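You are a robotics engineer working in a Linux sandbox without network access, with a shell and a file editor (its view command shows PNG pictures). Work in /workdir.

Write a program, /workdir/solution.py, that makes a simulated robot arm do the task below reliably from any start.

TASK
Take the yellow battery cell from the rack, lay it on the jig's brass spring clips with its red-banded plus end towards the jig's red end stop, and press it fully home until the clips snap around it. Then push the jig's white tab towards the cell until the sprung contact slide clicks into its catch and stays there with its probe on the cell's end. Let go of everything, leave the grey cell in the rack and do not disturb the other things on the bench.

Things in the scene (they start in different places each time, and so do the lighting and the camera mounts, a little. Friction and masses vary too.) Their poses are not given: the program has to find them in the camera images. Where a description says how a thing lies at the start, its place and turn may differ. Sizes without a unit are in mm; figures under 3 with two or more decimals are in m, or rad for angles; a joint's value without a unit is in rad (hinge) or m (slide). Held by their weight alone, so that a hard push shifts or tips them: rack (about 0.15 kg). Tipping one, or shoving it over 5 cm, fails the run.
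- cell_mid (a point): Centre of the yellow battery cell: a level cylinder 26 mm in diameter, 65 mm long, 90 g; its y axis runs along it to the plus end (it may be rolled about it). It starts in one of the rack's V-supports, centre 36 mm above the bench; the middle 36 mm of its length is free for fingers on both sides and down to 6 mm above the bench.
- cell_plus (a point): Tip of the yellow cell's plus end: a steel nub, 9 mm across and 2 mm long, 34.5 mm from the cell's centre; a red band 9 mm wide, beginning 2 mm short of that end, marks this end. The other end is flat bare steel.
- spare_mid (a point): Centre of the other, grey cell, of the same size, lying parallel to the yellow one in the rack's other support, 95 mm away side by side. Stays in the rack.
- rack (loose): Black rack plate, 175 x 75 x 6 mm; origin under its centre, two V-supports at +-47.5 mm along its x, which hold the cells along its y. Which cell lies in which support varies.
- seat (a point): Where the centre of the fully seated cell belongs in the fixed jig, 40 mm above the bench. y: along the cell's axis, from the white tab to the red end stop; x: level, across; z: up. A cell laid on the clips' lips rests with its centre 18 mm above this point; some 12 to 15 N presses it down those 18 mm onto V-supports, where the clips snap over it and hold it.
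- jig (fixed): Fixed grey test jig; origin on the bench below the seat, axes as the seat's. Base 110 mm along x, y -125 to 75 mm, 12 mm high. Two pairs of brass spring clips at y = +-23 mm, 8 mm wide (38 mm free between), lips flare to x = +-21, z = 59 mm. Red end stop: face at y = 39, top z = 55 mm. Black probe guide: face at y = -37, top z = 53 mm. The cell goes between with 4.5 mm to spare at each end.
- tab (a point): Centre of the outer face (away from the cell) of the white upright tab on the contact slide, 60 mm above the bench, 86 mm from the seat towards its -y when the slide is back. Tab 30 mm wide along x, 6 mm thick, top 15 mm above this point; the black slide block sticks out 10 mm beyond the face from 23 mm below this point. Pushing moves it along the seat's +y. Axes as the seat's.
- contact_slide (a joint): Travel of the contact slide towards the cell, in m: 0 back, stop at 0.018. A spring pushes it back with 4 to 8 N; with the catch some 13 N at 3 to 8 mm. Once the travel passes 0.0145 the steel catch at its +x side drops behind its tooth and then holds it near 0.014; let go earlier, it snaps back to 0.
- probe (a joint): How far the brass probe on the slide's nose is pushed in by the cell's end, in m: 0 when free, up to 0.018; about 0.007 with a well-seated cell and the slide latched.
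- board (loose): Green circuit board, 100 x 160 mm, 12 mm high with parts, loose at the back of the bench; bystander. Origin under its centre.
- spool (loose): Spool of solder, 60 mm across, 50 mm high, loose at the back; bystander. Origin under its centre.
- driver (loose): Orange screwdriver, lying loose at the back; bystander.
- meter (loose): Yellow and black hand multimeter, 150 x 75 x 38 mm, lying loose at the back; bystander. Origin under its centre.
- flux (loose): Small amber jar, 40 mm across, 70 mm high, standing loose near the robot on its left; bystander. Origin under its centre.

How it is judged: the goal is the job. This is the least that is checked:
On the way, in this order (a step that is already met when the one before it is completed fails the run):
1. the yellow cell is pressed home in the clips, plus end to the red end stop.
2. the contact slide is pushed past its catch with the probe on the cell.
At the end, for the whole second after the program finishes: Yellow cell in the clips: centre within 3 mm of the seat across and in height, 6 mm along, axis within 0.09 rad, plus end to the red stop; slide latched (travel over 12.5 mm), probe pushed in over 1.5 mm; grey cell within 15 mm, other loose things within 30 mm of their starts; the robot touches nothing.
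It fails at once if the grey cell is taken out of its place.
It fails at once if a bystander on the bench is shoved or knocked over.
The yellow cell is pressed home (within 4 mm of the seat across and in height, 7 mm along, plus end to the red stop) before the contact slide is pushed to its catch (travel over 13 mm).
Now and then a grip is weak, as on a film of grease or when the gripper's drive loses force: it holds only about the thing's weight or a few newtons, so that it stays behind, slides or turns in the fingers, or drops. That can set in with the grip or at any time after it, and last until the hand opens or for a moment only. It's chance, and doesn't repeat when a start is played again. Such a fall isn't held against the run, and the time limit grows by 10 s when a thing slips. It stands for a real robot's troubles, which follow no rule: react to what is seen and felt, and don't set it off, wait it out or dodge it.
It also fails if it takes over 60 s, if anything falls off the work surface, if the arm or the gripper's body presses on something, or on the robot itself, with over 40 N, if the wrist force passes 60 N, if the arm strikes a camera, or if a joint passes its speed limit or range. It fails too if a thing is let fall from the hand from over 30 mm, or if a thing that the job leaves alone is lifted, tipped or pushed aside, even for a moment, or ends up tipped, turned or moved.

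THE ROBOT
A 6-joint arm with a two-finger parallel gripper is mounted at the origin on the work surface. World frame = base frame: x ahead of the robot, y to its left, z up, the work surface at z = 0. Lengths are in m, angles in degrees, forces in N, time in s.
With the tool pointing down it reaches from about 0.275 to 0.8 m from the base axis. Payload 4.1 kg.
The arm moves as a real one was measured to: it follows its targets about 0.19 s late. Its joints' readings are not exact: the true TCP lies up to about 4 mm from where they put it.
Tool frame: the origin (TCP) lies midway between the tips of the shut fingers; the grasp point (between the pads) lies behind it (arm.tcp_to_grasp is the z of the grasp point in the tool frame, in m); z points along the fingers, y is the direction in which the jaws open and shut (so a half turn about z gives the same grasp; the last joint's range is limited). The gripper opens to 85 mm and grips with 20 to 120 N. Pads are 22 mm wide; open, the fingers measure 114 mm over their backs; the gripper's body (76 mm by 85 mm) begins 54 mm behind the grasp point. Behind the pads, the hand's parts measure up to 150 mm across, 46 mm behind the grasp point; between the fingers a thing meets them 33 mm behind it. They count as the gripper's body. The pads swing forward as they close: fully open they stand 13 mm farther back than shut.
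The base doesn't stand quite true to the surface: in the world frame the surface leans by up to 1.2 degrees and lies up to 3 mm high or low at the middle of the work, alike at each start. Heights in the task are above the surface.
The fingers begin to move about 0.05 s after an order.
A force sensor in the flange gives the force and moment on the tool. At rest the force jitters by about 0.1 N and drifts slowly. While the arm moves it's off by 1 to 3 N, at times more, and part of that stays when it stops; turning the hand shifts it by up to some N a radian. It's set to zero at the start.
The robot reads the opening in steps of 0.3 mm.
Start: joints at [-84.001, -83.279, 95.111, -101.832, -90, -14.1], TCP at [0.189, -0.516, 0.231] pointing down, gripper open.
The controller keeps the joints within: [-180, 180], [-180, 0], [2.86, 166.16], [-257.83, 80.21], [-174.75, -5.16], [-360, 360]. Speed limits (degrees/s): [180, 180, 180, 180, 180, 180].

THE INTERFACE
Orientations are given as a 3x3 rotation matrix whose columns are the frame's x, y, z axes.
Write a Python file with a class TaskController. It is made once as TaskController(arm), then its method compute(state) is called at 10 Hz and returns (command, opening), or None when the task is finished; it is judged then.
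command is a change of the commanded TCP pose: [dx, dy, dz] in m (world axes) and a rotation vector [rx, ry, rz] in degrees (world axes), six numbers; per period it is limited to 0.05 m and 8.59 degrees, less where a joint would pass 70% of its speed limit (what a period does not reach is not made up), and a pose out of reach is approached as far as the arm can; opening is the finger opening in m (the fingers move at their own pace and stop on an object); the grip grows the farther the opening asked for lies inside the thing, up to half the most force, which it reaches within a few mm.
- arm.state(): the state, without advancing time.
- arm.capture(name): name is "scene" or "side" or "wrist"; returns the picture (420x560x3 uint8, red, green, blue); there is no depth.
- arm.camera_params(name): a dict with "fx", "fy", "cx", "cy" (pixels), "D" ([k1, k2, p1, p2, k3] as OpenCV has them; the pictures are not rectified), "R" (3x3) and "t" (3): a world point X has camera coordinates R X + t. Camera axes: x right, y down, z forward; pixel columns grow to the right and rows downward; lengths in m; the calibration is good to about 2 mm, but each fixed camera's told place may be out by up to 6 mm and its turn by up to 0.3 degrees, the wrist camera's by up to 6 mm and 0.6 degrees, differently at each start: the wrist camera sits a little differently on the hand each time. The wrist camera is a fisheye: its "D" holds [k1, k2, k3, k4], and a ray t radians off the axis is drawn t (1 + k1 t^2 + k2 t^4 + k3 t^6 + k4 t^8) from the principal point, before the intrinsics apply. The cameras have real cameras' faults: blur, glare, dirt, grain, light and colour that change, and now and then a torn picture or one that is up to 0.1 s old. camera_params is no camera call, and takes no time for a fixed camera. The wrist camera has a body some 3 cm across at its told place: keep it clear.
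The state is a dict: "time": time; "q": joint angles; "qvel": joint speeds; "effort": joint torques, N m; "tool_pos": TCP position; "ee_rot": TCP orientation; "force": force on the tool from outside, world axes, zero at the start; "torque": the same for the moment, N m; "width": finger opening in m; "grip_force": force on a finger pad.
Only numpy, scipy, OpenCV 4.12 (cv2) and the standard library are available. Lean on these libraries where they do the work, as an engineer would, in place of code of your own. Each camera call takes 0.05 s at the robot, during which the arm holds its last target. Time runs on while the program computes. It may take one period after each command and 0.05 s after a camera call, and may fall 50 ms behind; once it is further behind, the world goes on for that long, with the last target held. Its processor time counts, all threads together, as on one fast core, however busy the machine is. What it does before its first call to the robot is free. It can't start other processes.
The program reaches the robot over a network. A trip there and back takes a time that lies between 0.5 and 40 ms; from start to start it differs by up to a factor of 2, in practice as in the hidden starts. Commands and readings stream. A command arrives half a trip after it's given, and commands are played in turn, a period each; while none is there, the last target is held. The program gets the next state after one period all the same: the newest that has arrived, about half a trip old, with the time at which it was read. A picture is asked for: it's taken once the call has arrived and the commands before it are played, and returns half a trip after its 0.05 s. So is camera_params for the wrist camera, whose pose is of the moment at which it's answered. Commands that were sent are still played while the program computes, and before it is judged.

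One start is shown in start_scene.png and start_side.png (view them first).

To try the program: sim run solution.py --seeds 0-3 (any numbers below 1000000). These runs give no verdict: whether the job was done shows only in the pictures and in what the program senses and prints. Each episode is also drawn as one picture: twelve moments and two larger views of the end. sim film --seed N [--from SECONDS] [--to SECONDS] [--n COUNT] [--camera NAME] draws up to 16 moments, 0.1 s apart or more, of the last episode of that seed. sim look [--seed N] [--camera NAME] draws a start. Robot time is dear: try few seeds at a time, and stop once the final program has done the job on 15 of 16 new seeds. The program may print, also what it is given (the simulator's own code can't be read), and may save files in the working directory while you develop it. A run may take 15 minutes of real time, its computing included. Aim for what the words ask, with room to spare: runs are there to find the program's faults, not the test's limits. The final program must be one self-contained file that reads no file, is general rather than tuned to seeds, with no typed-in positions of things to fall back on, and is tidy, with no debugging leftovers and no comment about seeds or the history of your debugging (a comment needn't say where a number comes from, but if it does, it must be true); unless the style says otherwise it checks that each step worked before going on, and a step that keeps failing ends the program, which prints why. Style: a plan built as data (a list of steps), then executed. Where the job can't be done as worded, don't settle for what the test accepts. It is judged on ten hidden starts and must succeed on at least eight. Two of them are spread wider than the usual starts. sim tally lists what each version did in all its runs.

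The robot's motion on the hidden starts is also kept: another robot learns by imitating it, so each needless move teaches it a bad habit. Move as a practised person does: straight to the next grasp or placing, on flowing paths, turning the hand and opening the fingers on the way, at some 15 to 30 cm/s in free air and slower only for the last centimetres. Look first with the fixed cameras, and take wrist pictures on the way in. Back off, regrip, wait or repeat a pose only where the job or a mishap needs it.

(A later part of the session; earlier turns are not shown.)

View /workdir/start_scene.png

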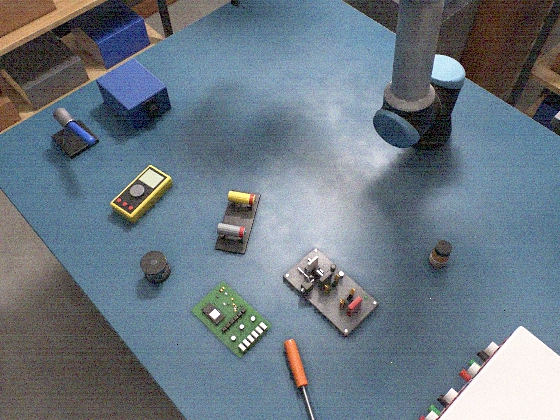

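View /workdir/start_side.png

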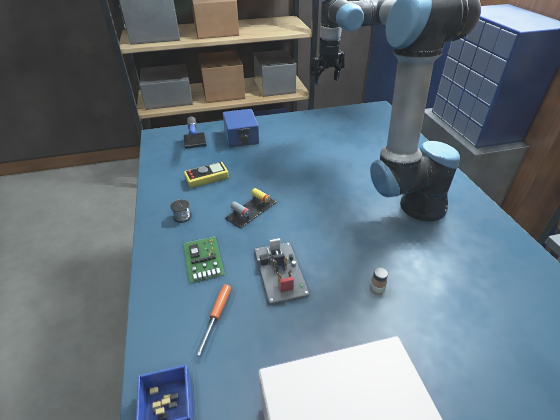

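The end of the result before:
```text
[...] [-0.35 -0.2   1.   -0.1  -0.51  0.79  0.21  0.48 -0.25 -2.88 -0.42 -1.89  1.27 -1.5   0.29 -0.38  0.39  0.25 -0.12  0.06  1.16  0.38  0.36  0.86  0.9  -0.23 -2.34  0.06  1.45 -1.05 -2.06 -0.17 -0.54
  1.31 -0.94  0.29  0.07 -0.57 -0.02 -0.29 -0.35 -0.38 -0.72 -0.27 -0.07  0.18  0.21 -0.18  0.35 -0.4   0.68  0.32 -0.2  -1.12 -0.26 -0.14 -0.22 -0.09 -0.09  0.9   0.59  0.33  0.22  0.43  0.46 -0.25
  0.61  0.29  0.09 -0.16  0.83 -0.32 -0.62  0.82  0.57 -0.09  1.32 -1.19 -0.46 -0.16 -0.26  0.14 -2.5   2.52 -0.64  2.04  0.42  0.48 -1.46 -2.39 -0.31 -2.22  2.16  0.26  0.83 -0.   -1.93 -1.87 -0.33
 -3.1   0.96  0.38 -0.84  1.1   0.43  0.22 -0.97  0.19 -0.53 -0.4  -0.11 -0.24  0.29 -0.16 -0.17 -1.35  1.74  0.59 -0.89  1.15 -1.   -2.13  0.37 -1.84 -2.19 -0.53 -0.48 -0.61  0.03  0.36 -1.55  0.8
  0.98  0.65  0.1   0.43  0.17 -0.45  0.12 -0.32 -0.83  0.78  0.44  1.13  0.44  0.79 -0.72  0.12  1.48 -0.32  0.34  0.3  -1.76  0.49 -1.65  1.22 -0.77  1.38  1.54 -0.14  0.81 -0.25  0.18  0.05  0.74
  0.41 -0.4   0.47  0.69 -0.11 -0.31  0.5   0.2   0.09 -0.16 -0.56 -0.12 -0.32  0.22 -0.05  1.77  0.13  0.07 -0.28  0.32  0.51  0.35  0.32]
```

```bash
cd /workdir; sed -i 's/,39,55/,yf,rz/g; s/,y2,55/,y2,rz/g; s/15,-86,75/tw,ta,75/g; s/15,-80,75/tw,tb,75/g; s/-pw,/pf,/g; s/D=dict(/D=dict(yf=39,rz=55,tw=15,ta=-86,tb=-80,pf=-11,gz=53,gf=-37,/; s/,53:/,gz:/g; s/,-37,/,gf,/g' ba.py; python ba.py
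```

```text
[  0.15  -2.63   4.07   0.62   0.44   0.36 507.12 158.46  -7.16 -18.72   0.68   0.31] {'yf': 39.7, 'rz': 56.5, 'tw': 15.9, 'ta': -85.9, 'tb': -79.6, 'pf': -8.2, 'gz': 54.2, 'gf': -37.8, 'w': 17.4, 'y2': 50.2, 'g': 16.4, 'y1': -48.3, 'x1': 27.5, 'x2': 48.6, 'ya': -71.5, 'yb': -52.8, 'h': 40.0, 'b': 14.1, 'ye': -70.6, 'lx': 19.6, 'lz': 61.9, 'xi': 10.3, 'zi': 50.3, 'px': -39.8, 'pa': -55.1, 'pb': -30.2, 'pz': 29.6, 'pw': 10.1, 'po': 41.7, 'tz': -13.2, 'th': 7.0} 0.7785103058018363
[ 0.12  0.16  0.52  0.28 -0.65  0.17  0.42  0.05 -0.17 -1.33 -0.38 -0.39  1.22 -1.06  0.31 -0.02  0.43  0.33 -0.2   0.1   1.09 -1.09  0.25 -0.68 -0.37 -0.06 -0.2   0.07  0.2  -0.37  0.09  0.35 -0.54
  1.31 -0.93  0.26  0.07 -0.58 -0.03 -0.28 -0.2  -0.3  -0.55 -0.2   0.07  0.19  0.39 -0.2   0.36 -0.46  0.69  0.27 -0.17 -1.25 -0.23 -0.26 -0.21  0.01 -0.08  1.03  0.58  0.31  0.21  0.42  0.46 -0.31
  0.61  0.25  0.04 -0.17  0.81 -0.33 -0.25  0.97  0.2   0.21  1.05 -1.86 -0.35 -0.63 -0.27  0.48 -2.49  2.83 -0.96  0.76  0.04 -0.73 -1.01 -1.04 -0.04 -0.9   2.18  0.33  0.94  0.13 -1.93 -1.81 -0.35
 -3.09  0.96  0.41 -0.82  1.18  0.36  0.24 -0.91  0.26 -0.46 -0.32 -0.08 -0.15  0.32 -0.06  0.29 -1.36  0.97  0.41 -1.32  0.5  -1.14 -1.75 -1.08 -1.44 -0.7  -0.48 -0.51 -0.56  0.02  0.37 -0.12  0.8
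  0.96  0.65  0.05  0.42  0.15 -0.48  0.12 -0.32 -0.37  0.71 -0.28  0.89  0.04  0.18  0.68  0.39  1.43 -0.04  0.33  0.6  -0.41  0.75 -1.62  1.46 -2.21  1.62  0.2   0.02  0.84 -0.06  0.19  0.05  0.76
  0.39 -0.56  0.55  0.55 -0.02 -0.49  0.56  0.09 -0.   -0.31 -0.67 -0.2  -0.45  0.13 -0.05  1.6   0.09  0.02 -0.33  0.51  0.62  0.44  0.36]
```

```bash
cd /workdir; cat > part1.py <<'E'
"""Seat the yellow cell in the test jig and latch the contact slide on it.

The fixed cameras find the cell and the jig roughly. Wrist pictures taken on the way in
refine both by fitting edge models to them. Pressing and pushing are guarded and checked
by force. The job itself is the list PLAN at the end of the file.

Lengths are in m and angles in rad unless marked; poses are 4x4 matrices.
"""
from collections import namedtuple

import cv2
import numpy as np
from scipy.ndimage import gaussian_filter1d
from scipy.spatial.transform import Rotation

MM = 1e-3
DEG = np.pi / 180
UP = np.array([0.0, 0.0, 1.0])

CELL_RADIUS = 13 * MM
CELL_HALF = 32.5 * MM
RACKED_HEIGHT = 36 * MM
SEAT_HEIGHT = 40 * MM
LIPS_RISE = 18 * MM             # a cell lying on the clips' lips, above the seat
TAB_FACE = -86 * MM
PAD_HALF = 11 * MM


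# ---------------------------------------------------------------- geometry

def unit(v):
    return v / np.maximum(np.linalg.norm(v, axis=-1, keepdims=True), 1e-12)


def make_pose(position=(0, 0, 0), rotvec=(0, 0, 0)):
    pose = np.eye(4)
    pose[:3, :3] = Rotation.from_rotvec(rotvec).as_matrix()
    pose[:3, 3] = position
    return pose


def level_pose(position, yaw):
    return make_pose(position, yaw * UP)


def yaw_of(pose):
    """Turn of the pose's y axis about the vertical."""
    return np.arctan2(-pose[0, 1], pose[1, 1])


def wrap(angle):
    return (angle + np.pi) % (2 * np.pi) - np.pi


def to_world(pose, points):
    return np.asarray(points) @ pose[:3, :3].T + pose[:3, 3]


def to_local(pose, points):
    return (np.asarray(points) - pose[:3, 3]) @ pose[:3, :3]


def nudged(pose, twist):
    """The pose shifted by twist[:3] and turned about its origin by twist[3:], in world axes."""
    out = make_pose(pose[:3, 3] + twist[:3], twist[3:])
    out[:3, :3] = out[:3, :3] @ pose[:3, :3]
    return out


def twist_between(a, b):
    """The twist that nudges pose a to pose b."""
    turn = Rotation.from_matrix(b[:3, :3] @ a[:3, :3].T)
    return np.r_[b[:3, 3] - a[:3, 3], turn.as_rotvec()]


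def hidden(points, eye, boxes):
    """Which points one of the boxes, given as (low corner, high corner), hides from the eye."""
    rays = unit(eye - points)[:, None, None] + 1e-12
    reach = (boxes[None] - points[:, None, None]) / rays
    enter, leave = reach.min(2).max(2), reach.max(2).min(2)
    return (leave - np.maximum(enter, 0) > 0.5 * MM).any(1)


# ---------------------------------------------------------------- edge models
# A model maps the eye's place, in the thing's frame, to visible edge points and their tangents.

def sample_segments(segments, spacing):
    points, tangents = [], []
    for a, b in segments:
        count = int(np.clip(np.linalg.norm(b - a) / spacing, 2, 24))
        points.append(np.linspace(a, b, count + 2)[1:-1])
        tangents.append(np.tile(unit(b - a), (count, 1)))
    return np.vstack(points), np.vstack(tangents)


def outline(corners):
    corners = np.asarray(corners)
    return list(zip(corners, np.roll(corners, 1, axis=0)))


def top_outline(box):
    (x0, y0, _), (x1, y1, z) = box
    return outline([(x0, y0, z), (x1, y0, z), (x1, y1, z), (x0, y1, z)])


JIG_BOXES = MM * np.array([
    [(-55, -125, 0), (55, 75, 12)],             # base
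    [(-17.2, 39.7, 12), (17.2, 50, 55)],        # red end stop
    [(-16.2, -48, 12), (16.2, -37.4, 53)],      # probe guide
    [(27.6, -71.4, 12), (48.4, -52.8, 39)]])    # catch housing
SLIDE_BOXES = MM * np.array([
    [(-14, -96, 14), (14, -70.6, 37)],          # block
    [(-15.3, -86, 37), (15.3, -80, 75)]])       # tab
CLIP_LIPS = [MM * np.array([(10.3 * s, y - 4, 49), (19.7 * s, y - 4, 60.5),
                            (19.7 * s, y + 4, 60.5), (10.3 * s, y + 4, 49)])
             for s in (-1, 1) for y in (-23, 23)]
JIG_EDGES = sample_segments([edge for box in JIG_BOXES for edge in top_outline(box)]
                            + [edge for lip in CLIP_LIPS for edge in outline(lip)], 3 * MM)
SLIDE_EDGES = sample_segments([edge for box in SLIDE_BOXES for edge in top_outline(box)], 3 * MM)
OPEN_PAD_EDGES = sample_segments(
    [MM * np.array(edge) * (1, side, 1) for side in (-1, 1) for edge in (
        [(10.2, 42.5, -14.3), (10.2, 49.5, -14.3)],
        [(7, 42.5, -13), (-7, 42.5, -13)],
        [(-11, 42.5, -18), (-11, 42.5, -38)])], 1 * MM)


def jig_model(eye):
    points, tangents = JIG_EDGES
    seen = ~hidden(points, eye, np.vstack([JIG_BOXES, SLIDE_BOXES]))
    return points[seen], tangents[seen]


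def slide_model(eye):
    points, tangents = SLIDE_EDGES
    seen = ~hidden(points, eye, SLIDE_BOXES)
    return points[seen], tangents[seen]


def open_pads_model(_eye):
    return OPEN_PAD_EDGES


def cell_model(eye):
    """The cylinder's two flanks, the rims of its ends and the inner edge of its red band."""
    axis = np.array([0.0, 1.0, 0.0])
    front = unit(eye * (1, 0, 1))
    flank = np.cross(axis, front)
    ends = np.outer([-CELL_HALF, CELL_HALF], axis)
    parts = [sample_segments([ends + side * CELL_RADIUS * flank for side in (-1, 1)], 3 * MM)]
    for y in (-CELL_HALF, CELL_HALF - 11 * MM, CELL_HALF):
        whole_rim = abs(y) == CELL_HALF and eye[1] / y > 1
        angles = DEG * (np.arange(0, 360, 12) if whole_rim else np.arange(-66, 67, 12))[:, None]
        radial = np.cos(angles) * front + np.sin(angles) * flank
        parts.append((y * axis + CELL_RADIUS * radial, np.cross(axis, radial)))
    return tuple(np.vstack(column) for column in zip(*parts))


def hand_boxes(width):
    """Boxes in the tool frame that cover the fingers and their links."""
    tip = -13 * (width / (85 * MM)) ** 2
    inner = width / MM / 2 - 1
    return MM * np.array([[(-12, inner, -60), (12, inner + 17, tip + 1)],
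                          [(-12, -inner - 17, -60), (12, -inner, tip + 1)],
                          [(-20, inner - 6, -110), (20, 80, tip - 36)],
                          [(-20, -80, -110), (20, 6 - inner, tip - 36)]])


# ---------------------------------------------------------------- pictures

def lookup(image, pixels):
    """The image's values at an array of (column, row) places; zero outside it."""
    grid = pixels.reshape(pixels.shape[0], -1, 2).astype(np.float32)
    values = cv2.remap(image, grid, None, cv2.INTER_LINEAR)
    return values.reshape(pixels.shape[:-1] + image.shape[2:])


class Picture:
    """An image with its camera's pose and velocity and, if it has any, what blocks its view."""

    def __init__(self, image, params, pose=None, velocity=np.zeros(6), blockers=None):
        self.params, self.velocity, self.blockers = params, velocity, blockers
        self.pose = self.told_pose(params) if pose is None else pose
        self.eye = self.pose[:3, 3]
        self.size = np.array(image.shape[1::-1])
        self.matrix = np.array([[params["fx"], 0, params["cx"]],
                                [0, params["fy"], params["cy"]], [0, 0, 1]])
        self.distortion = np.asarray(params["D"], float)
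        self.fisheye = len(self.distortion) == 4
        lab = cv2.cvtColor(image, cv2.COLOR_RGB2LAB).astype(np.float32)
        self.lab = cv2.GaussianBlur(lab, (0, 0), 0.8)
        gx = cv2.Sobel(self.lab, cv2.CV_32F, 1, 0, scale=1 / 8)
        gy = cv2.Sobel(self.lab, cv2.CV_32F, 0, 1, scale=1 / 8)
        weights = np.float32([[1, 4, 4]])
        self.edges = cv2.merge([cv2.transform(gx * gx - gy * gy, weights),
                                cv2.transform(gx * gy, 2 * weights)])

    @staticmethod
    def told_pose(params):
        pose = make_pose(params["t"])
        pose[:3, :3] = params["R"]
        return np.linalg.inv(pose)

    def project(self, points):
        local = to_local(self.pose, points).reshape(-1, 1, 3)
        lens = cv2.fisheye if self.fisheye else cv2
        pixels, _ = lens.projectPoints(local, np.zeros(3), np.zeros(3), self.matrix, self.distortion)
        return pixels.reshape(np.shape(points)[:-1] + (2,))

    def point_at(self, pixel, height):
        lens = cv2.fisheye if self.fisheye else cv2
        flat = lens.undistortPoints(np.array([[pixel]], float), self.matrix, self.distortion)
        ray = self.pose[:3, :3] @ np.r_[flat.ravel(), 1]
        return self.eye + ray * (height - self.eye[2]) / ray[2]

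    def pixels_per_metre(self, point):
        return self.params["fx"] / np.linalg.norm(point - self.eye)

    def visible_edges(self, model, pose):
        """The model's edge points in view (in its frame), their pixels and their image normals."""
        points, tangents = model(to_local(pose, self.eye))
        world = to_world(pose, points)
        pixels = self.project(world)
        along = unit(self.project(to_world(pose, points + 0.1 * MM * tangents)) - pixels)
        seen = ((pixels > 4) & (pixels < self.size - 5)).all(1)
        if self.blockers is not None:
            frame, boxes = self.blockers
            seen &= ~hidden(to_local(frame, world), to_local(frame, self.eye), boxes)
        return points[seen], pixels[seen], along[seen, ::-1] * (1, -1)

    def contrast(self, pixels, normals):
        """Strength, at N x K pixels, of edges that run square to the N normals."""
        edges = lookup(self.edges, pixels)
        nx, ny = normals.T.astype(np.float32)[..., None]
        return np.sqrt(np.maximum(edges[..., 0] * (nx * nx - ny * ny) + edges[..., 1] * 2 * nx * ny, 0))

    def best_shift(self, pixels, normals, radius):
        """The image shift within the radius that lays the edge points best on edges."""
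        steps = np.linspace(-radius, radius, 2 * int(min(radius, 16)) + 1)
        shifts = np.stack(np.meshgrid(steps, steps), -1).reshape(-1, 2)
        contrast = self.contrast(pixels[:, None] + shifts, normals)
        score = (contrast / (contrast + 5)).mean(0)
        return shifts[np.argmax(score * (1 - 0.1 * (shifts ** 2).sum(1) / radius ** 2))]

    def nearest_edges(self, pixels, normals, radius):
        """For each point, the pixel of the edge nearby along its normal and a weight from 0 to 1."""
        steps = np.arange(-radius - 1, radius + 2)
        contrast = self.contrast(pixels[:, None] + steps[:, None] * normals[:, None], normals)
        before, here, after = contrast[:, :-2], contrast[:, 1:-1], contrast[:, 2:]
        peaks = here * ((here >= before) & (here > after) & (here > 1.5))
        best = np.argmax(peaks * np.exp(-(steps[1:-1] / radius) ** 2), axis=1)
        before, here, after, peak = (a[np.arange(len(best)), best] for a in (before, here, after, peaks))
        between = 0.5 * (after - before) / np.maximum(2 * here - before - after, 1e-3)
        offsets = steps[1:-1][best] + np.clip(between, -0.5, 0.5)
        return pixels + offsets[:, None] * normals, peak / (peak + 4)


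class Track:
    """A thing's pose and its covariance, refined picture by picture (an iterated Kalman filter)."""

    EDGE_NOISE = 1.5            # pixels
    PICTURE_AGE = 0.03          # s, uncertainty of the moment at which a picture was taken
    DRIFT = np.diag(np.r_[[0.7 * MM] * 3, [0.1 * DEG] * 3] ** 2)
    MIN_SUPPORT = 0.55

    def __init__(self, model, pose, place_mm, turn_deg):
        self.model, self.pose = model, pose
        self.covariance = np.diag(np.r_[np.multiply(place_mm, MM), np.multiply(turn_deg, DEG)] ** 2)
        self.support = 0.0      # share of the model's edges found in the last picture

    @property
    def spread(self):
        """Standard deviation of the place in the level plane, in its worst direction."""
        return np.sqrt(np.linalg.eigvalsh(self.covariance[:2, :2])[-1])

    def update(self, picture):
        """Fit the model to the picture. Returns whether the fit was good enough to be kept."""
        self.support = 0.0
        points, pixels, normals = picture.visible_edges(self.model, self.pose)
        if len(points) < 25:
            return False
        origin = self.pose[:3, 3]
        linear, angular = picture.velocity[:3], picture.velocity[3:]
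        sweep = np.r_[linear + np.cross(angular, origin - picture.eye), angular]
        to_twist = np.c_[np.eye(6), sweep]      # the unknowns are a twist and the picture's age
        prior = np.diag(np.r_[np.zeros(6), self.PICTURE_AGE ** -2])
        prior[:6, :6] = np.linalg.inv(self.covariance + self.DRIFT)

        def drawn(twist):
            return picture.project(to_world(nudged(self.pose, twist), points))

        def across(offsets):
            return (offsets * normals).sum(1)

        slopes = np.stack([across(drawn(1e-4 * e) - pixels) / 1e-4 for e in np.eye(6)], 1) @ to_twist
        doubt = 3 * self.spread + 0.1 * np.linalg.norm(sweep[:3])
        shift = picture.best_shift(pixels, normals, 3 + doubt * picture.pixels_per_metre(origin))
        unknowns, guess = np.zeros(7), pixels + shift
        for radius in (5, 4, 3, 2):
            found, strength = picture.nearest_edges(guess, normals, radius)
            wanted = across(found - pixels) + slopes @ unknowns
            misfit = across(found - guess)
            for _ in range(4):
                weights = strength / (1 + (2.5 * misfit / radius) ** 2) / self.EDGE_NOISE ** 2
                information = prior + slopes.T @ (weights[:, None] * slopes)
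                unknowns = np.linalg.solve(information, slopes.T @ (weights * wanted))
                misfit = wanted - slopes @ unknowns
            guess = pixels = drawn(to_twist @ unknowns)
        self.support = np.mean((strength > 0) & (np.abs(misfit) < 1.3))
        if self.support < self.MIN_SUPPORT:
            return False
        self.pose = nudged(self.pose, unknowns[:6])
        self.covariance = np.linalg.inv(information)[:6, :6]
        return True


# ---------------------------------------------------------------- finding things

Sighting = namedtuple("Sighting", "score pose eye")


def colour_maps(picture):
    """How yellow and how red each pixel is, from 0 to 1."""
    a, b = picture.lab[..., 1] - 128, picture.lab[..., 2] - 128
    yellow = np.clip((b - 2 * np.maximum(a, 0) - np.maximum(-2 * a - 25, 0) - 8) / 20, 0, 1)
    red = np.clip((a - np.maximum(b - a, 0) / 2 - 5) / 15, 0, 1)
    return yellow, red


def blob_places(picture, colour, height, area_mm2):
    """Places within reach, at the given height, of the colour's blobs whose area is in the range."""
    _, _, stats, centres = cv2.connectedComponentsWithStats((colour > 0.5).astype(np.uint8))
    for area, centre in zip(stats[1:, cv2.CC_STAT_AREA], centres[1:]):
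        if area < 12:
            continue
        place = picture.point_at(centre, height)
        size = area / (picture.pixels_per_metre(place) * MM) ** 2
        if 0.25 < np.hypot(*place[:2]) < 0.85 and area_mm2[0] < size < area_mm2[1]:
            yield place


def sight_cells(picture, height):
    """Yellow bars of the cell's size that have a red band at one end."""
    yellow, red = colour_maps(picture)
    # Probes in mm: along the axis, across it as seen, and towards the eye.
    body = [(y, s, np.sqrt(169 - s * s)) for y in (-27, -14, 0, 14) for s in (-8, 0, 8)]
    band = [(26, s, np.sqrt(169 - s * s)) for s in (-7, 0, 7)]
    around = [(y, s, 0) for y in (-28, -10, 10, 28) for s in (-19, 19)]
    beyond = [(y, s, 0) for y in (-52, 52) for s in (-8, 8)]
    probes = MM * np.array(body + band + around + beyond)
    groups = np.cumsum([len(body), len(band), len(around)])
    yaws, slides = (g.ravel() for g in np.meshgrid(DEG * np.arange(0, 360, 5), MM * np.array([0, 3, 6, 9])))
    axes = np.stack([-np.sin(yaws), np.cos(yaws), 0 * yaws], 1)
    sightings = []
    for place in blob_places(picture, yellow, height, (400, 3000)):
        flanks = unit(np.cross(axes, picture.eye - place))
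        centres = place + slides[:, None] * axes
        frames = np.stack([axes, flanks, np.cross(flanks, axes)], 1)
        pixels = picture.project(centres[:, None] + probes @ frames)
        on_body, _, on_around, on_beyond = np.split(lookup(yellow, pixels), groups, axis=1)
        on_band = np.split(lookup(red, pixels), groups, axis=1)[1]
        scores = (on_body.mean(1) - on_around.mean(1) - on_beyond.mean(1)) * (0.3 + 0.7 * on_band.mean(1))
        best = np.argmax(scores)
        if scores[best] > 0.3:
            track = Track(cell_model, level_pose(centres[best], yaws[best]), (2, 2, 1), (1, 1, 5))
            track.update(picture)
            sightings.append(Sighting(scores[best] * track.support, track.pose, picture.eye))
    return sightings


def sight_jigs(picture):
    """Red blocks that have the jig's dark parts, pale plate and edges around them."""
    _, red = colour_maps(picture)
    stop = MM * np.array([0, 45, 40])
    dark = [(x, -43, z) for x in (-10, 0, 10) for z in (35, 50)] + [
        (x, y, 33) for x in (33, 43) for y in (-66, -58)]
    pale = [(x, y, 12) for x in (-45, 45) for y in (-112, 0, 20, 40, 65)] + [
        (x, -83, 68) for x in (-8, 0, 8)]
    probes = MM * np.array(dark + pale) - stop
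    yaws = DEG * np.arange(0, 360, 2)
    turns = Rotation.from_rotvec(np.outer(yaws, UP)).as_matrix()
    sightings = []
    for place in blob_places(picture, red, stop[2], (350, 3000)):
        light = lookup(picture.lab, picture.project(place + probes @ turns.transpose(0, 2, 1)))[..., 0]
        yaw = yaws[np.argmax(np.median(light[:, len(dark):], axis=1) / (light[:, :len(dark)].mean(1) + 20))]
        for trial in yaw + DEG * np.array([-5, 0, 5]):
            track = Track(jig_model, level_pose(place, trial) @ make_pose(-stop), (4, 4, 1), (0.5, 0.5, 4))
            if track.update(picture) and lookup(red, picture.project(to_world(track.pose, [stop])))[0] > 0.5:
                sightings.append(Sighting(track.support, track.pose, picture.eye))
    return sightings


def agreed_pose(views, height_doubt, min_score):
    """The pose best borne out by the cameras' lists of sightings, or None.

    Sightings assume a height; where two cameras agree, their rays correct it.
    """
    choices = [(s.score, s.pose) for view in views for s in view]
    pairs = [(a, b) for i, view in enumerate(views) for other in views[:i] for a in view for b in other]
    for a, b in pairs:
        rays = [unit(s.pose[:3, 3] - s.eye) for s in (a, b)]
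        off_ray = [(np.eye(3) - np.outer(ray, ray)) / (6 * MM) for ray in rays]
        rows = np.vstack(off_ray + [UP / height_doubt])
        wanted = np.r_[off_ray[0] @ a.eye, off_ray[1] @ b.eye, a.pose[2, 3] / height_doubt]
        place = np.linalg.lstsq(rows, wanted, rcond=None)[0]
        turn = wrap(yaw_of(b.pose) - yaw_of(a.pose))
        if np.linalg.norm(rows @ place - wanted) < 4 and abs(turn) < 25 * DEG:
            choices.append((a.score + b.score, level_pose(place, yaw_of(a.pose) + turn / 2)))
    score, pose = max(choices, key=lambda choice: choice[0], default=(0, None))
    return pose if score > min_score else None

E
cat > dbg.py <<'E'
import numpy as np,cv2
def draw(im,pic,items,f=2,crop=None):
    o=cv2.resize(im[...,::-1],None,fx=f,fy=f,interpolation=cv2.INTER_CUBIC)
    for (model,pose),col in zip(items,[(0,0,255),(255,0,255),(0,200,0),(255,0,0)]):
        _,px,_=pic.visible_edges(model,pose)
        for u in px: cv2.circle(o,tuple((((u+.5)*f-.5)*16).astype(int).tolist()),16,col,-1,cv2.LINE_AA,4)
    if crop:
        c=(pic.project(items[0][1][:3,3]) if not len(px) else px.mean(0))*f
        o=cv2.getRectSubPix(o,crop,tuple(map(float,c)))
    return o
def sheet(I,n,name='pics/a.png'):
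    I=list(I)+[I[0]*0]*(-len(I)%n)
    cv2.imwrite(name,np.vstack([np.hstack(I[i:i+n]) for i in range(0,len(I),n)]))
E
cat > t1.py <<'E'
from part1 import *; from dbg import *; import pickle,glob,time
cv2.setNumThreads(1)
np.set_printoptions(precision=2,suppress=True,linewidth=200)
def sh(p): return np.r_[p[:3,3]/MM,Rotation.from_matrix(p[:3,:3]).as_euler('zxy',degrees=True)]
d=pickle.load(open(glob.glob('data/start_0*')[0],'rb'))
t=time.time()
pics=[Picture(d[n][0][0],d[n][1]) for n in('scene','side')]
C=[sight_cells(p,.036) for p in pics];J=[sight_jigs(p) for p in pics]
print(time.time()-t)
for v in C+J: print([(round(s.score,2),sh(s.pose)) for s in v])
c=agreed_pose(C,.003,.4);j=agreed_pose(J,.003,.6);print(sh(c),sh(j))
log,P=pickle.load(open('data/explore.pkl','rb'))
def tp(s):
    T=make_pose(s['tool_pos']);T[:3,:3]=s['ee_rot'];return T
mount=np.linalg.inv(tp(P[0]['st'][2]))@Picture.told_pose(P[0]['cp'])
h=Track(open_pads_model,np.eye(4),(4,4,4),(.35,.35,.35));pic=Picture(P[0]['im'],P[0]['cp'],mount);h.update(pic);print('hand',h.support,sh(h.pose))
I=[draw(P[0]['im'],pic,[(open_pads_model,h.pose)],2,(600,600))]
m2=np.linalg.inv(h.pose)@mount;print((m2-mount)[:3,3]/MM);mount=m2
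Track.PICTURE_AGE=1e-4
for name,model,p0 in(('cell',cell_model,c),('jig',jig_model,j)):
  for p in P[4:]:
    T=tp(p['st'][1]);v=twist_between(tp(p['st'][0])@mount,T@mount)/(p['st'][1]['time']-p['st'][0]['time'])
    t=time.time()
    pic=Picture(p['im'],p['cp'],T@mount,v,(T,hand_boxes(p['st'][1]['width'])))
    k=Track(model,p0,(6,6,4),(.7,.7,3));ok=k.update(pic)
    if k.support: print(name,p['tag'],round(k.support,2),sh(k.pose),v[:3]/MM,round(time.time()-t,3))
    if p['tag'] in (name+'_hi',name+'_lo') or (name,p['tag'])==('jig','jig_b'): I.append(draw(p['im'],pic,[(model,k.pose)],2 if name=='jig' else 4,(600,600)))
sheet(I,3)
E
python t1.py
```

View /workdir/pics/a.png

```text
0.7253613471984863
[(np.float64(0.89), array([514.88, -94.  ,  36.02,  38.74,  -0.04,  -0.04]))]
[(np.float64(0.87), array([522.8 , -87.64,  35.83,  37.04,   0.07,   0.05]))]
[(np.float64(0.85), array([498.49, 155.34,  -0.02, -19.29,   0.18,  -0.07])), (np.float64(0.61), array([502.63, 153.16,   0.31, -14.73,  -0.02,  -0.07]))]
[(np.float64(0.84), array([505.85, 159.8 ,  -0.15, -19.43,   0.42,   0.08])), (np.float64(0.86), array([505.96, 159.76,  -0.14, -19.24,   0.4 ,   0.04])), (np.float64(0.86), array([506.07, 159.75,  -0.12, -19.03,   0.35,   0.01]))]
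[518.87 -91.89  35.72  37.89   0.     0.  ] [502.26 156.95  -0.2  -19.27   0.     0.  ]
hand 1.0 [-1.9   1.55 -2.92 -0.12  0.17 -0.05]
[ 1.76 -1.76  2.8 ]
cell mov 0.71 [530.47 -84.71  39.59  38.75   0.06   0.04] [184.42 228.28 -37.22] 0.117
cell mov 0.76 [533.64 -81.95  37.3   39.26   0.09   0.07] [164.03 205.33 -32.91] 0.024
cell mov 0.72 [536.73 -79.37  35.93  39.44   0.08   0.06] [115.32 145.74 -23.57] 0.026
cell mov 0.76 [529.22 -89.31  33.43  39.08   0.19   0.15] [36.42 47.33 -6.56] 0.026
cell cell_hi 0.76 [527.36 -91.18  32.03  38.9    0.19   0.15] [0.1  0.3  0.39] 0.013
cell mov 0.76 [527.41 -91.39  30.72  38.92   0.17   0.13] [  0.28   0.04 -33.63] 0.032
cell mov 0.77 [527.29 -91.6   29.22  38.83   0.27   0.21] [  0.62  -0.19 -88.27] 0.031
cell mov 0.79 [527.05 -91.68  27.53  38.91   0.32   0.25] [   0.51   -0.3  -112.81] 0.014
cell mov 0.8 [526.73 -91.62  26.81  39.02   0.37   0.29] [ -0.26  -0.05 -99.43] 0.021
cell mov 0.74 [526.35 -91.24  27.28  38.99   0.38   0.3 ] [ -0.52   0.23 -49.84] 0.022
cell cell_lo 0.82 [526.32 -91.11  29.    39.01   0.33   0.27] [-0.   -0.04  0.04] 0.021
cell mov 0.73 [527.19 -89.74  32.81  38.5    0.14   0.11] [-12.09  24.89  17.92] 0.027
cell mov 0.68 [526.97 -87.06  34.22  37.94   0.17   0.13] [-33.48  74.4    0.83] 0.018
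cell mov 0.88 [525.91 -84.2   33.55  37.56   0.27   0.2 ] [-52.08 117.84   0.1 ] 0.02
cell mov 0.97 [524.17 -81.08  33.57  36.75  -0.03  -0.03] [-65.48 151.23  -0.1 ] 0.021
cell mov 0.9 [522.63 -80.64  33.98  36.87   0.16   0.12] [-70.77 170.41  -0.17] 0.019
cell mov 0.8 [521.33 -80.32  33.86  37.16  -0.1   -0.08] [-69.05 176.08  -0.04] 0.012
cell jig_a 0.78 [527.95 -88.66  31.94  39.28  -0.02  -0.01] [ 0.06  0.11 -0.  ] 0.016
cell tab 0.85 [528.44 -91.01  30.38  38.44   0.03   0.01] [-0.08 -0.06 -0.15] 0.015
jig mov 0.63 [505.09 167.11   3.42 -18.32  -0.29   0.03] [115.32 145.74 -23.57] 0.015
jig mov 0.66 [507.54 160.23  -3.47 -18.85  -0.29  -0.4 ] [36.42 47.33 -6.56] 0.02
jig cell_hi 0.65 [506.61 158.43  -2.73 -19.09  -0.16  -0.28] [0.1  0.3  0.39] 0.017
jig mov 0.63 [506.04 157.99  -3.37 -18.79   0.17  -0.02] [  0.28   0.04 -33.63] 0.02
jig mov 0.68 [506.15 157.37  -5.06 -18.88   0.17  -0.1 ] [  0.62  -0.19 -88.27] 0.02
jig mov 0.79 [505.81 156.85  -6.03 -18.81   0.25   0.09] [   0.51   -0.3  -112.81] 0.018
jig mov 0.88 [505.98 155.73  -4.52 -18.76   0.08   0.14] [ -0.26  -0.05 -99.43] 0.015
jig mov 0.86 [505.39 155.74  -2.59 -18.65   0.13   0.09] [ -0.52   0.23 -49.84] 0.012
jig mov 0.66 [506.54 160.22  -1.94 -18.72   0.03  -0.09] [-12.09  24.89  17.92] 0.014
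jig mov 0.63 [508.97 162.94  -2.6  -19.34   0.06   0.05] [-33.48  74.4    0.83] 0.016
jig mov 0.62 [509.89 165.92  -2.98 -19.62   0.4    0.03] [-52.08 117.84   0.1 ] 0.019
jig mov 0.4 [502.26 156.95  -0.2  -19.27   0.     0.  ] [-65.48 151.23  -0.1 ] 0.019
jig mov 0.76 [511.07 168.06  -4.02 -20.4    0.45  -0.53] [-70.77 170.41  -0.17] 0.02
jig mov 0.61 [507.43 160.56   3.65 -20.56  -1.03   1.18] [-69.05 176.08  -0.04] 0.02
jig mov 0.69 [508.46 161.44   1.59 -19.41  -1.17  -0.02] [-57.54 156.74  -0.22] 0.021
jig mov 0.91 [508.64 164.82  -5.36 -19.97   0.54  -0.05] [-40.17 116.27  -0.09] 0.019
jig mov 0.92 [508.33 162.05  -4.83 -19.31   0.49  -0.02] [-17.16  51.75   0.03] 0.019
jig jig_hi 0.9 [508.38 159.26  -4.37 -18.6    0.33   0.3 ] [-0.08  0.29  0.09] 0.018
jig jig_lo 0.82 [507.9  158.87  -4.13 -18.62   0.66   0.06] [ 0.02  0.   -0.09] 0.019
jig jig_a 0.73 [506.48 159.78  -3.86 -18.51   1.08  -0.07] [ 0.06  0.11 -0.  ] 0.05
jig jig_b 0.93 [505.85 158.22  -3.89 -18.53   0.95   0.36] [-0.06  0.16 -0.04] 0.02
jig tab 1.0 [507.95 158.88  -4.11 -18.92   0.3    0.1 ] [-0.08 -0.06 -0.15] 0.017
jig jig_c 0.89 [506.85 157.71  -3.74 -18.78   0.25   0.49] [0.19 0.11 0.15] 0.022
```

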